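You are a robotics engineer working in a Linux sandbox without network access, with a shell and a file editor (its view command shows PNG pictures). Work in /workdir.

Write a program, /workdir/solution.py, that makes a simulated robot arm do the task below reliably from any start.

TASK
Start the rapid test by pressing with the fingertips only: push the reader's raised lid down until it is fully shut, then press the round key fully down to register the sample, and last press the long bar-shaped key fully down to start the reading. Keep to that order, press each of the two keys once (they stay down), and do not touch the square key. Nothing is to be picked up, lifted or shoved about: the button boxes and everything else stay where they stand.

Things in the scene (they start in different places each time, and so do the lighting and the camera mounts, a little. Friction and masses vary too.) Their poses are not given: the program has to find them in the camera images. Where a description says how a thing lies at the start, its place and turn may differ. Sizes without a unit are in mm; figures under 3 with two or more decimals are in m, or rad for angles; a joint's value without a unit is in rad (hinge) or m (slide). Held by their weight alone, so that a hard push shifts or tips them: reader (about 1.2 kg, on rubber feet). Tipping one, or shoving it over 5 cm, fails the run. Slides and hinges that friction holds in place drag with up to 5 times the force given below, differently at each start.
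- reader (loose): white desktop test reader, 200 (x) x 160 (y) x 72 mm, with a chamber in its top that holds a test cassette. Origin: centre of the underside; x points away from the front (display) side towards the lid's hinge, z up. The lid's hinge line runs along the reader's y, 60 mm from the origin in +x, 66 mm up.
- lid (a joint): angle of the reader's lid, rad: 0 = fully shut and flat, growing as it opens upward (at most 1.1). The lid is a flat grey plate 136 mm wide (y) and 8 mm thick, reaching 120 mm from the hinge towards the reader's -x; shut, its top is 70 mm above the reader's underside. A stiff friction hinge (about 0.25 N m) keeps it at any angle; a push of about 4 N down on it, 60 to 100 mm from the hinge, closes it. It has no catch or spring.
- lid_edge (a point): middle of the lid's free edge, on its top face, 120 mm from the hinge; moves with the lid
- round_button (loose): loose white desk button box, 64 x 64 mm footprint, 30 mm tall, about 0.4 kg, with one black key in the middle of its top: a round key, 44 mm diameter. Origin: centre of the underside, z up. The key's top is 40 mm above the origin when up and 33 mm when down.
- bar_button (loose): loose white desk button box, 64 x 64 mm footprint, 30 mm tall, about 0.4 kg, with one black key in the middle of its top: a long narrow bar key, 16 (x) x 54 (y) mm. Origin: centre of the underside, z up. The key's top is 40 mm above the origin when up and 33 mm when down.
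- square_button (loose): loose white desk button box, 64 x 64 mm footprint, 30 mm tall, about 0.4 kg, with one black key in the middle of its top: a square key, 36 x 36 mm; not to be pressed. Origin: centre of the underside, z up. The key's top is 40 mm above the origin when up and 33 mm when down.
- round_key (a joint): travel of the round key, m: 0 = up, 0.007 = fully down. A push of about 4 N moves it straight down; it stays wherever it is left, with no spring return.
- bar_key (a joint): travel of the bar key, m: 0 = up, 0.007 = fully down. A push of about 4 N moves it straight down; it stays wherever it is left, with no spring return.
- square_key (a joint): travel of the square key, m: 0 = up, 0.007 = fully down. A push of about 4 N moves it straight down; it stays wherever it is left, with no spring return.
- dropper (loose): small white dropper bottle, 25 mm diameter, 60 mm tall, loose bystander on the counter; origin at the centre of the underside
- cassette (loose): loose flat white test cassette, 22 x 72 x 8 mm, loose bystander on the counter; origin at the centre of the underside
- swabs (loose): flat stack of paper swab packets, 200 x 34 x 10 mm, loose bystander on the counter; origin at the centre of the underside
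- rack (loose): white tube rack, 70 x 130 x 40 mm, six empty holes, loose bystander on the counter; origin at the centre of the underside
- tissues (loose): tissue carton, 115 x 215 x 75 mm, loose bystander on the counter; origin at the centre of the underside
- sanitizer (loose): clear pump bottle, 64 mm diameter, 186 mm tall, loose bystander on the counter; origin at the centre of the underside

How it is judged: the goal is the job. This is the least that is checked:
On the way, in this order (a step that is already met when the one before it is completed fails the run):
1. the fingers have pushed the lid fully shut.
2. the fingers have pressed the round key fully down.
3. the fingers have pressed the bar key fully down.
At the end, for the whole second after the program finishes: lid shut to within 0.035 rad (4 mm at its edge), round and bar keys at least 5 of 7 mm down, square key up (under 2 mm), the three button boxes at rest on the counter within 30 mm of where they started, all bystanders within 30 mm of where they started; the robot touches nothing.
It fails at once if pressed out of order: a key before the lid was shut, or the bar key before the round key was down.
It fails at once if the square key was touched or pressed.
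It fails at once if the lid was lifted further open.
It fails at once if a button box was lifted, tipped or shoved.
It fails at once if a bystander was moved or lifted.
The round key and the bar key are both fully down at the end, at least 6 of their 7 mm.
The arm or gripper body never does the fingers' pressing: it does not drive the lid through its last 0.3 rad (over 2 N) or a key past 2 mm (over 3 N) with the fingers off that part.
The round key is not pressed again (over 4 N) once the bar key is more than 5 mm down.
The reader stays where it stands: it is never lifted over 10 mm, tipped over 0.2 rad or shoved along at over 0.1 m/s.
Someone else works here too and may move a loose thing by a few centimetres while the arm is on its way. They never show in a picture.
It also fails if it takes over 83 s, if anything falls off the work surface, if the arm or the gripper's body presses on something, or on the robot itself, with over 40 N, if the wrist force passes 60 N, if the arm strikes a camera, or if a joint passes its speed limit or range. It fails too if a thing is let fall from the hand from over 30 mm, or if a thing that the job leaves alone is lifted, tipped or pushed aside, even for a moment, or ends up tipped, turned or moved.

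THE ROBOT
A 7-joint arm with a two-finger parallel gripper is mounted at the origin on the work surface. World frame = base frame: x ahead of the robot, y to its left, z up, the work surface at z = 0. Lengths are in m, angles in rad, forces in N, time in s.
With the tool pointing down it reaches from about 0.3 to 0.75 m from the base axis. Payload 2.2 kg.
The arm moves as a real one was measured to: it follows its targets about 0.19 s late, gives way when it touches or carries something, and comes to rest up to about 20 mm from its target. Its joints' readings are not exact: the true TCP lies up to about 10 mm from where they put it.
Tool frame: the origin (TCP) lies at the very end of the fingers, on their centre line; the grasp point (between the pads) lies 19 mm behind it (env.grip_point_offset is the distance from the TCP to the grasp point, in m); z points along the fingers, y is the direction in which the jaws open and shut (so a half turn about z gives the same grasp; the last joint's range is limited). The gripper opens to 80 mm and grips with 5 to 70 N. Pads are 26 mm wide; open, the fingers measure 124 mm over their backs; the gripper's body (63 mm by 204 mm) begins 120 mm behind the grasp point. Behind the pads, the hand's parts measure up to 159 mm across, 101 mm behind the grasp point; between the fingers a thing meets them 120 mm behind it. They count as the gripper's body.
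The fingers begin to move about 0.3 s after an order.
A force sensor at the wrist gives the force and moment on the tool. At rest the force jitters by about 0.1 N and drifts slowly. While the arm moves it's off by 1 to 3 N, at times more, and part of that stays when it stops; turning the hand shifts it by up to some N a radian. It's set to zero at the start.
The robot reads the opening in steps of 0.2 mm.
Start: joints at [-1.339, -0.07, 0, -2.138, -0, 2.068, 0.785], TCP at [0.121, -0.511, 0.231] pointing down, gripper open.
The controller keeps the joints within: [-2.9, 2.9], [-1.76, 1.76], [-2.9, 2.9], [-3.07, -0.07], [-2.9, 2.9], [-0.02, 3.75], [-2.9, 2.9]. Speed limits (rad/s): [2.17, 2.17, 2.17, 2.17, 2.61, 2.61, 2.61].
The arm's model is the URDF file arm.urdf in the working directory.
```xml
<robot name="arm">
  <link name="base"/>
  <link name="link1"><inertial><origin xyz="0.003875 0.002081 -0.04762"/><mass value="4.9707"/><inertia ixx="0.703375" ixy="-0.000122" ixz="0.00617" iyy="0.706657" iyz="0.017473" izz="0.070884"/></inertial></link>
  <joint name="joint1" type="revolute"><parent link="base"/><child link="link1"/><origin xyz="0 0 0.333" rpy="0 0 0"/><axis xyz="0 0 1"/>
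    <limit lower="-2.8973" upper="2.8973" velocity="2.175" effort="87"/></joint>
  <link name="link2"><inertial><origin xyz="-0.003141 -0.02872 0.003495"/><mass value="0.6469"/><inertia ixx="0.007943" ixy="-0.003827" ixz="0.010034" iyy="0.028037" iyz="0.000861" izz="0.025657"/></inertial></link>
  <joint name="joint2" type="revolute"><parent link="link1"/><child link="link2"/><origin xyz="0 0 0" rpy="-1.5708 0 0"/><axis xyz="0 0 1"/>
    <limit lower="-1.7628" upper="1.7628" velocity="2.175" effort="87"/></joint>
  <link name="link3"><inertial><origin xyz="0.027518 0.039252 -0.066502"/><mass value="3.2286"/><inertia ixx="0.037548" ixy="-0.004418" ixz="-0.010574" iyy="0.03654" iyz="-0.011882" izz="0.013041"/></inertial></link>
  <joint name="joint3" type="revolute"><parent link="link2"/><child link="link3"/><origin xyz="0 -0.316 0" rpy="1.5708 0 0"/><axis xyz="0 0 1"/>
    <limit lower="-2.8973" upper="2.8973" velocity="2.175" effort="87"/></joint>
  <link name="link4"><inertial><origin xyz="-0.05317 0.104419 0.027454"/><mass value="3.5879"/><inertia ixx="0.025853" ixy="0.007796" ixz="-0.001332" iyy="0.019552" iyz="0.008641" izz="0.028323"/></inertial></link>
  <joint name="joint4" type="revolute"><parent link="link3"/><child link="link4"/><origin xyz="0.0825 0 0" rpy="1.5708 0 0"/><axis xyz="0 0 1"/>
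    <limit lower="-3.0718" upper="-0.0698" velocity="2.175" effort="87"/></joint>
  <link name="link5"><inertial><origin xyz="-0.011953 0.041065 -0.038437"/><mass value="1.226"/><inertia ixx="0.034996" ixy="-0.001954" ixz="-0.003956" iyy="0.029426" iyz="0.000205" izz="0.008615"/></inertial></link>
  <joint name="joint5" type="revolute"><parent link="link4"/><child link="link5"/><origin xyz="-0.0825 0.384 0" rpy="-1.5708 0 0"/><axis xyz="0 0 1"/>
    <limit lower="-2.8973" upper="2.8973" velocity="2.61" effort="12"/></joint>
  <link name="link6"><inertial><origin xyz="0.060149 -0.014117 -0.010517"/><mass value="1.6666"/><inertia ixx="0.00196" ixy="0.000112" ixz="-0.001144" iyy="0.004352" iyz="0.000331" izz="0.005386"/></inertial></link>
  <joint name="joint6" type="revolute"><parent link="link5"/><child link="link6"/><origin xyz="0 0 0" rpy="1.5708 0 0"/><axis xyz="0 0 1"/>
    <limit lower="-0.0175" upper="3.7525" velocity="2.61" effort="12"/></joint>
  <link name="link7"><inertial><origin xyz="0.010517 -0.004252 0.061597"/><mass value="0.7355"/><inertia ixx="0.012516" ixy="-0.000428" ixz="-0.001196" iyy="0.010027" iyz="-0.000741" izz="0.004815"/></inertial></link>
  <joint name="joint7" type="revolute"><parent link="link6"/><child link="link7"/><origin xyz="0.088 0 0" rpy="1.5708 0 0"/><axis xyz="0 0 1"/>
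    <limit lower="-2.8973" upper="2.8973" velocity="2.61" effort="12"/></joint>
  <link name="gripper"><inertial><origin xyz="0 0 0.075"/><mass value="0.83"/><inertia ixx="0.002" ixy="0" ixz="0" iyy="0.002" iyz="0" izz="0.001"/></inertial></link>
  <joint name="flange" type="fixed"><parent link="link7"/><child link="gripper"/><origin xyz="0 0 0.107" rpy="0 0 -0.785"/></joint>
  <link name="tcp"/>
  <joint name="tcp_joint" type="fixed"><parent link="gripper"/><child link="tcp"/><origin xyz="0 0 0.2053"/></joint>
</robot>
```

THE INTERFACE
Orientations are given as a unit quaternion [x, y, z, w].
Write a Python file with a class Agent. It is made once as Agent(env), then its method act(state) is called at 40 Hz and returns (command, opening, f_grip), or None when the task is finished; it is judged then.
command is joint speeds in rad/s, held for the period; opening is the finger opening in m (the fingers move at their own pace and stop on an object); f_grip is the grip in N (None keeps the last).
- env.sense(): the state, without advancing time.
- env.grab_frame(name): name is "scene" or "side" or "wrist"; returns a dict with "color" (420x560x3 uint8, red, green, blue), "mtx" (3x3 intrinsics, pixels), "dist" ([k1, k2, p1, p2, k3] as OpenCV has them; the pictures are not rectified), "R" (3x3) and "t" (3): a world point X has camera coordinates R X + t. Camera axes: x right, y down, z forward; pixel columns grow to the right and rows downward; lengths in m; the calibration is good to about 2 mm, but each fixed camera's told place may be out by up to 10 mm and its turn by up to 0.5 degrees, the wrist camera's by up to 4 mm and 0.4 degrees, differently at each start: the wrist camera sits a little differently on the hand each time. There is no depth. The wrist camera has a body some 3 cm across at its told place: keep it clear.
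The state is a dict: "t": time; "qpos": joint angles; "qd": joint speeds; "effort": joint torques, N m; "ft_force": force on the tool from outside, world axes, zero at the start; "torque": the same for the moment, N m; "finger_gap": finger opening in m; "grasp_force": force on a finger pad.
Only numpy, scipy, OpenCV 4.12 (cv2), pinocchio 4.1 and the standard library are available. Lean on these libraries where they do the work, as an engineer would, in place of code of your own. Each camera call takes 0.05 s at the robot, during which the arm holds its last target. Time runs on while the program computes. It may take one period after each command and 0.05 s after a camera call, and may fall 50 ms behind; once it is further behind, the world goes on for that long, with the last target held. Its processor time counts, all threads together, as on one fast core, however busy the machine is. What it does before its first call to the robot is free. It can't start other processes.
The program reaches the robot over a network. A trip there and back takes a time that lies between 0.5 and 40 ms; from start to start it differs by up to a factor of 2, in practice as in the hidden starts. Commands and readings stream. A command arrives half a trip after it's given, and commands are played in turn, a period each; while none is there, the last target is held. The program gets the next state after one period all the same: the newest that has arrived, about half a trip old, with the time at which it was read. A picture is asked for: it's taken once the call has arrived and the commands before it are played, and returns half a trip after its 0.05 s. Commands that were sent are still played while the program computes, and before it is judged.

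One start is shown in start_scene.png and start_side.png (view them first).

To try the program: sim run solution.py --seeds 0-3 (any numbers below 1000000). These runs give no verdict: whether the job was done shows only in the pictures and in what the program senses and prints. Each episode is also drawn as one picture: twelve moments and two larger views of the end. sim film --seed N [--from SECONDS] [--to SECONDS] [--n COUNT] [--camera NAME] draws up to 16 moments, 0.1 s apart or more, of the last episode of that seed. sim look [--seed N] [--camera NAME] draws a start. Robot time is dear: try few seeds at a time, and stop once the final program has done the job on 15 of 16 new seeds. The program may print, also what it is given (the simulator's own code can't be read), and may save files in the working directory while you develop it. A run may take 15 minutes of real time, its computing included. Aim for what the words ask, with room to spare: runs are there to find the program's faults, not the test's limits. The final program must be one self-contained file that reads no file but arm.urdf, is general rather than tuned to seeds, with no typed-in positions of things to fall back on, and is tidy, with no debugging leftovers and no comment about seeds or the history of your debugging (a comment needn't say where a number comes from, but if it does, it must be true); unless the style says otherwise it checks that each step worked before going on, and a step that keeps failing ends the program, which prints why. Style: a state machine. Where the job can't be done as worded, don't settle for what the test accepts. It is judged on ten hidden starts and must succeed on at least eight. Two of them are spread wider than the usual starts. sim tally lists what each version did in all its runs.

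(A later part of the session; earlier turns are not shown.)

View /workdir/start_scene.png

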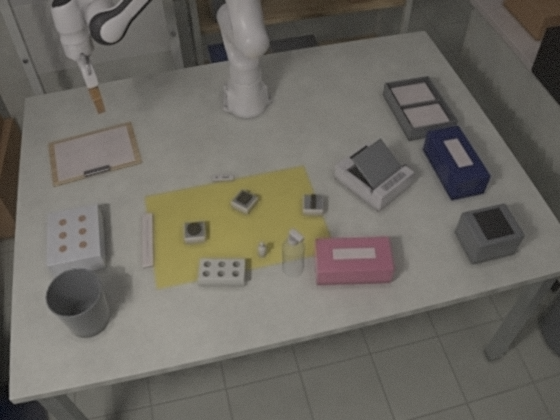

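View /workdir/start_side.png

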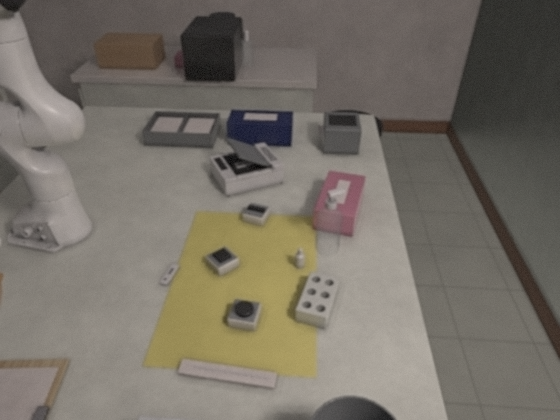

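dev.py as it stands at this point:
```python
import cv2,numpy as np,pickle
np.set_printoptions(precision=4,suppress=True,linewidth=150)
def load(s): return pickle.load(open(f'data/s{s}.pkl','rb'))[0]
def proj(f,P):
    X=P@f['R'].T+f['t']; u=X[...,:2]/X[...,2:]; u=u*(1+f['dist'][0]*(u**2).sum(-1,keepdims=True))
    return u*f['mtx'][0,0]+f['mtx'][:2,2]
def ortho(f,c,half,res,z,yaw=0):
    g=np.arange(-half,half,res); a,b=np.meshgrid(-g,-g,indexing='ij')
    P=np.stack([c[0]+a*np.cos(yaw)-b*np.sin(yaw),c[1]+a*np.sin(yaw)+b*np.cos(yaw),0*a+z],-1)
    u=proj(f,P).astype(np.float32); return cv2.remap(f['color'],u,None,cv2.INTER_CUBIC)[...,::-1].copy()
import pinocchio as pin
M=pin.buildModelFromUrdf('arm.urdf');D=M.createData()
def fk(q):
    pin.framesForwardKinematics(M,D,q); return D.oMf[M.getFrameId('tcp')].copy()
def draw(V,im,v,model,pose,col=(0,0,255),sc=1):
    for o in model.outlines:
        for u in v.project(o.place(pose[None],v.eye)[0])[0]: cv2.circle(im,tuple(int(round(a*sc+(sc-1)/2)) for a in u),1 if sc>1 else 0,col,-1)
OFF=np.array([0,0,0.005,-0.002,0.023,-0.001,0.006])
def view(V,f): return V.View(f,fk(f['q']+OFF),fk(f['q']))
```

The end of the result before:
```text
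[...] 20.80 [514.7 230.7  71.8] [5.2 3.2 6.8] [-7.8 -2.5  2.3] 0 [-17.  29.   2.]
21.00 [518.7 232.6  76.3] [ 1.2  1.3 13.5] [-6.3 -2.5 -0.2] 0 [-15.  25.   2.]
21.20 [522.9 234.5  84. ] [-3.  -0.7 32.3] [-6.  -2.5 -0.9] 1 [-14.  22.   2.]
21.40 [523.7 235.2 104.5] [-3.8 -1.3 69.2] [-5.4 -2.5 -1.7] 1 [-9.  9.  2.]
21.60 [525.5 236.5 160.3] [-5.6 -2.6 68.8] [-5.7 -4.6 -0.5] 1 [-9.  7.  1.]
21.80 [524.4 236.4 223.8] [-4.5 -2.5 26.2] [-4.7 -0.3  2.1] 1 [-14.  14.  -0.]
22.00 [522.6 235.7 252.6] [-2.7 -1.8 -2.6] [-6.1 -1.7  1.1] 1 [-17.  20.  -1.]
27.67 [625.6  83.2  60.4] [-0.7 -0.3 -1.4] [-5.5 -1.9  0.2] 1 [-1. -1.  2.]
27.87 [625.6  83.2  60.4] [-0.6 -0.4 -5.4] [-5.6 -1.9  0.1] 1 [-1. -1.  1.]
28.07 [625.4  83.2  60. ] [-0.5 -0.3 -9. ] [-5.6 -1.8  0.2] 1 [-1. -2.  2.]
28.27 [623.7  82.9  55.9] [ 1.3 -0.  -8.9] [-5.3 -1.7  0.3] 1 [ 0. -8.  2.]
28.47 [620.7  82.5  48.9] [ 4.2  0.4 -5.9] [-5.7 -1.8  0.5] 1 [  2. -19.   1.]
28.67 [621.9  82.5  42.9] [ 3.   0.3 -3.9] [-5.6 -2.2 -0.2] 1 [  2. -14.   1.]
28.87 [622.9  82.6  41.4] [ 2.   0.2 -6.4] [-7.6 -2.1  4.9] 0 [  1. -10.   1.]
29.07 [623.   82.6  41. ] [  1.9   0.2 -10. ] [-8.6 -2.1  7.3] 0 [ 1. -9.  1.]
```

```bash
cd /workdir; cat > t5.py <<'E'
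from dev import *; import V
rng=np.random.default_rng(0)
for s in (4,5,6):
    fr,L,P=pickle.load(open(f'data/r{s}.pkl','rb'))
    for i,k in ((5,'reader'),(6,'reader'),(8,'round'),(9,'round'),(10,'round'),(12,'bar'),(13,'bar'),(14,'bar')):
        v=view(V,fr[i]); o=[]
        for n in range(6):
            a=rng.uniform(0,6.28); last=P[k]+np.r_[rng.uniform(.015,.05)*np.array([np.cos(a),np.sin(a)]),0,rng.uniform(-.3,.3),0]
            p,sc=V.refind_reader(v,last) if k=='reader' else V.refind_button(k,v,last)
            o.append('%.0f/%.2f'%(np.linalg.norm((p-P[k])[:2])*1e3,sc))
        print(s,k,o)
vs=[view(V,f) for f in fr[:5]]
for z in (.035,.072):
  g=V.counter_grid((.54,0),(.3,.6),z,.04); c=sum(np.isfinite(V.sample(v.image,v.project(g))).astype(int) for v in vs)
  print('   y',''.join('%4d'%round(y*100) for y in g[0,:,1]))
  for x,row in zip(g[:,0,0],c): print('%.2f'%x,''.join('%4d'%n for n in row))
A=V.Arm()
for r,z in ((.26,.25),(.3,.0),(.33,.25),(.75,.25),(.78,.25),(.78,0),(.8,.135)):
  for yaw in (-1.8,0,3.2):
    q=np.array([0,0,0,-2.1,0,2.1,.785]);g0=np.array([.52,0,.23,0,0])
    for u in np.r_[np.linspace(0,1,100),np.ones(20)]: q=q+A.step_towards(q,g0+u*(np.array([r,0,z,yaw,0])-g0),-.05*q*np.eye(7)[2])
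    print(r,z,yaw,q.round(2),(A.forward(q).translation-[r,0,z]).round(3))
E
OMP_NUM_THREADS=1 python3 t5.py
```

```text
4 reader ['1/0.90', '1/0.90', '0/0.90', '1/0.90', '0/0.90', '0/0.90']
4 reader ['0/0.74', '0/0.74', '0/0.74', '0/0.74', '0/0.74', '0/0.74']
4 round ['2/0.77', '2/0.77', '2/0.77', '2/0.77', '2/0.77', '2/0.77']
4 round ['1/0.77', '2/0.48', '1/0.77', '1/0.77', '1/0.77', '1/0.77']
4 round ['84/0.08', '12/0.45', '12/0.45', '12/0.45', '41/0.00', '12/0.45']
4 bar ['1/0.77', '0/0.77', '1/0.77', '0/0.77', '1/0.77', '1/0.77']
4 bar ['0/0.78', '1/0.78', '0/0.78', '0/0.78', '0/0.78', '1/0.78']
4 bar ['14/0.48', '14/0.48', '14/0.48', '14/0.49', '14/0.48', '13/0.49']
5 reader ['0/0.86', '1/0.86', '1/0.86', '0/0.86', '1/0.86', '1/0.86']
5 reader ['0/0.71', '1/0.68', '0/0.69', '0/0.70', '0/0.70', '0/0.69']
5 round ['1/0.83', '1/0.83', '1/0.83', '1/0.83', '1/0.83', '1/0.83']
5 round ['1/0.81', '1/0.81', '1/0.81', '1/0.81', '1/0.81', '1/0.81']
5 round ['0/0.82', '0/0.83', '0/0.83', '0/0.83', '22/0.31', '0/0.83']
5 bar ['1/0.83', '1/0.83', '1/0.83', '1/0.83', '1/0.83', '1/0.83']
5 bar ['1/0.85', '1/0.85', '1/0.85', '1/0.85', '1/0.85', '1/0.85']
5 bar ['12/0.50', '12/0.50', '21/0.57', '12/0.50', '12/0.50', '44/0.30']
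6 reader ['1/0.92', '1/0.92', '1/0.92', '1/0.92', '1/0.92', '1/0.92']
6 reader ['0/0.76', '0/0.76', '0/0.76', '0/0.76', '1/0.76', '1/0.76']
6 round ['1/0.92', '1/0.92', '1/0.92', '1/0.92', '1/0.92', '1/0.92']
6 round ['0/0.88', '0/0.88', '1/0.88', '1/0.88', '0/0.88', '1/0.88']
6 round ['0/0.85', '0/0.85', '0/0.85', '0/0.85', '0/0.85', '0/0.85']
6 bar ['1/0.74', '1/0.74', '1/0.74', '1/0.74', '1/0.74', '1/0.74']
6 bar ['0/0.81', '1/0.81', '1/0.81', '1/0.81', '0/0.81', '1/0.81']
6 bar ['46/0.27', '46/0.27', '27/0.29', '31/0.20', '46/0.27', '47/0.27']
   y  -60 -56 -52 -48 -44 -40 -36 -32 -28 -24 -20 -16 -12  -8  -4   0   4   8  12  16  20  24  28  32  36  40  44  48  52  56
0.24    2   2   2   3   3   3   3   3   2   2   1   2   0   0   0   0   0   0   0   0   0   1   1   1   2   3   3   2   2   1
0.28    2   2   2   3   3   3   4   4   3   3   3   2   2   0   0   0   0   0   0   0   1   1   2   2   3   4   3   2   2   1
0.32    2   2   2   3   4   4   4   4   4   4   4   3   2   2   0   0   0   0   1   1   2   2   2   3   3   4   3   2   2   1
0.36    2   2   2   3   4   4   4   5   5   4   4   4   3   3   3   2   3   2   2   2   2   2   3   4   4   3   3   2   2   1
0.40    2   2   2   3   4   4   4   5   5   4   4   4   3   3   3   3   3   3   3   3   3   4   4   5   4   3   3   2   2   1
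0.44    2   2   2   3   4   4   4   5   5   4   4   4   4   3   3   3   3   3   3   3   4   4   5   4   3   3   3   2   2   2
0.48    1   1   2   2   4   4   4   4   5   5   4   4   4   4   4   3   3   3   4   4   4   5   4   4   3   3   2   2   2   2
0.52    1   1   1   2   3   4   4   4   4   5   5   4   4   4   5   5   4   4   4   4   5   4   4   4   3   3   2   2   2   2
0.56    1   1   1   1   3   4   4   4   4   5   5   5   5   5   5   5   5   5   5   5   4   4   4   3   3   3   2   2   2   2
0.60    1   1   1   1   2   3   4   4   4   4   5   5   5   5   5   5   5   5   5   4   4   4   4   3   3   3   2   2   2   2
0.64    1   1   1   1   2   3   3   4   4   4   4   5   5   5   5   5   5   5   4   4   4   4   4   3   3   3   2   2   2   2
0.68    1   1   1   1   2   3   3   3   4   4   4   4   5   5   5   5   5   4   4   4   4   4   3   3   3   2   2   2   1   1
0.72    1   1   1   1   1   2   2   2   2   2   3   3   4   4   4   4   3   3   3   3   4   4   3   3   3   2   1   1   1   1
0.76    1   1   1   1   1   1   2   2   2   2   2   3   3   4   4   3   3   3   3   3   3   2   2   2   2   1   1   1   1   1
0.80    0   1   1   1   1   1   2   2   2   2   2   2   2   3   3   3   3   3   3   3   3   2   2   1   1   1   1   1   1   1
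0.84    0   0   0   1   1   1   2   2   2   2   2   2   2   2   2   3   3   3   3   3   3   2   1   1   1   1   1   1   1   1
   y  -60 -56 -52 -48 -44 -40 -36 -32 -28 -24 -20 -16 -12  -8  -4   0   4   8  12  16  20  24  28  32  36  40  44  48  52  56
0.24    1   2   2   2   3   3   3   3   2   2   1   1   1   0   0   0   0   0   0   0   0   1   1   1   2   3   3   2   1   1
0.28    2   2   2   2   3   3   3   3   2   3   2   2   2   1   0   0   0   0   0   0   1   2   2   2   2   3   2   2   1   1
0.32    2   2   2   2   3   4   4   4   3   4   4   2   2   2   1   0   0   0   1   2   2   2   2   3   4   3   2   2   1   1
0.36    2   2   2   2   3   4   4   4   5   4   4   4   3   3   3   2   2   2   2   2   2   2   3   3   3   3   2   2   1   1
0.40    2   2   2   2   3   4   4   4   5   4   4   4   3   3   3   3   3   3   3   3   3   4   4   4   3   3   2   2   2   1
0.44    1   2   2   2   3   4   4   4   5   4   4   4   4   3   3   3   3   3   3   3   4   4   4   4   3   3   2   2   2   1
0.48    1   1   2   2   3   4   4   4   4   5   4   4   4   4   4   3   3   3   4   4   4   4   4   3   3   3   2   2   2   1
0.52    1   1   1   1   3   4   4   4   4   4   5   4   4   4   5   5   4   4   4   4   4   4   4   3   3   2   2   2   2   1
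0.56    1   1   1   1   1   3   4   4   4   4   5   5   5   5   5   5   5   5   5   4   4   4   3   3   3   2   2   2   2   1
0.60    1   1   1   1   1   2   4   4   4   4   4   5   5   5   5   5   5   5   4   4   4   4   3   3   3   2   2   2   2   1
0.64    1   1   1   1   1   2   3   3   4   4   4   4   5   5   5   5   5   4   4   4   4   4   3   3   3   2   2   2   2   0
0.68    1   1   1   1   1   1   3   3   3   4   4   4   4   5   5   5   4   4   4   4   4   3   3   3   3   2   2   1   1   1
0.72    1   1   1   1   1   1   2   2   2   2   2   3   3   4   4   3   3   3   3   3   3   2   2   2   2   1   1   1   1   1
0.76    1   1   1   1   1   1   2   2   2   2   2   2   3   3   3   3   3   3   3   3   3   2   2   2   1   1   1   1   1   1
0.80    0   0   1   1   1   1   1   2   2   2   2   2   2   2   2   3   3   3   3   3   2   2   1   1   1   1   1   1   1   1
0.84    0   0   0   0   0   1   1   2   2   2   2   2   2   2   2   2   3   3   3   3   2   1   1   1   1   1   1   1   1   1
0.26 0.25 -1.8 [-0.13 -1.    0.1  -2.81  0.09  1.81  2.49] [-0. -0. -0.]
0.26 0.25 0 [-0.   -1.   -0.   -2.81 -0.    1.81  0.78] [ 0.  0. -0.]
0.26 0.25 3.2 [ 0.23 -1.01 -0.19 -2.81 -0.16  1.8  -2.25] [-0.  0. -0.]
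0.3 0.0 -1.8 [-0.05 -0.17  0.07 -3.04  0.04  2.86  2.56] [-0. -0.  0.]
0.3 0.0 0 [-0.   -0.17  0.   -3.04 -0.    2.86  0.79] [-0. -0.  0.]
0.3 0.0 3.2 [ 0.09 -0.17 -0.12 -3.04 -0.07  2.86 -2.37] [-0.  0.  0.]
0.33 0.25 -1.8 [-0.1  -0.72  0.09 -2.66  0.06  1.94  2.53] [-0. -0. -0.]
0.33 0.25 0 [-0.   -0.72 -0.   -2.66 -0.    1.94  0.78] [0. 0. 0.]
0.33 0.25 3.2 [ 0.18 -0.73 -0.16 -2.66 -0.11  1.94 -2.31] [-0.  0. -0.]
0.75 0.25 -1.8 [ 0.02  0.73 -0.04 -0.93  0.03  1.66  2.58] [0. 0. 0.]
0.75 0.25 0 [ 0.    0.73  0.   -0.93 -0.    1.66  0.78] [-0. -0.  0.]
0.75 0.25 3.2 [-0.04  0.73  0.07 -0.93 -0.05  1.66 -2.4 ] [ 0. -0.  0.]
0.78 0.25 -1.8 [ 0.    1.07 -0.01 -0.32  0.01  1.4   2.58] [-0.011 -0.    -0.004]
0.78 0.25 0 [-0.    1.05  0.   -0.37 -0.    1.42  0.79] [-0.01   0.    -0.003]
0.78 0.25 3.2 [-0.    1.    0.02 -0.46 -0.01  1.46 -2.41] [-0.009 -0.    -0.003]
0.78 0 -1.8 [ 0.04  1.04 -0.06 -1.02  0.06  2.06  2.56] [0. 0. 0.]
0.78 0 0 [ 0.    1.04  0.   -1.02 -0.    2.06  0.78] [-0. -0.  0.]
0.78 0 3.2 [-0.07  1.05  0.12 -1.02 -0.11  2.06 -2.37] [ 0. -0.  0.]
0.8 0.135 -1.8 [ 0.01  1.16 -0.03 -0.47  0.02  1.62  2.58] [-0.002  0.    -0.   ]
0.8 0.135 0 [-0.    1.16  0.   -0.47 -0.    1.62  0.79] [-0.002  0.    -0.   ]
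0.8 0.135 3.2 [-0.01  1.16  0.05 -0.47 -0.04  1.62 -2.41] [-0.002 -0.    -0.   ]
```

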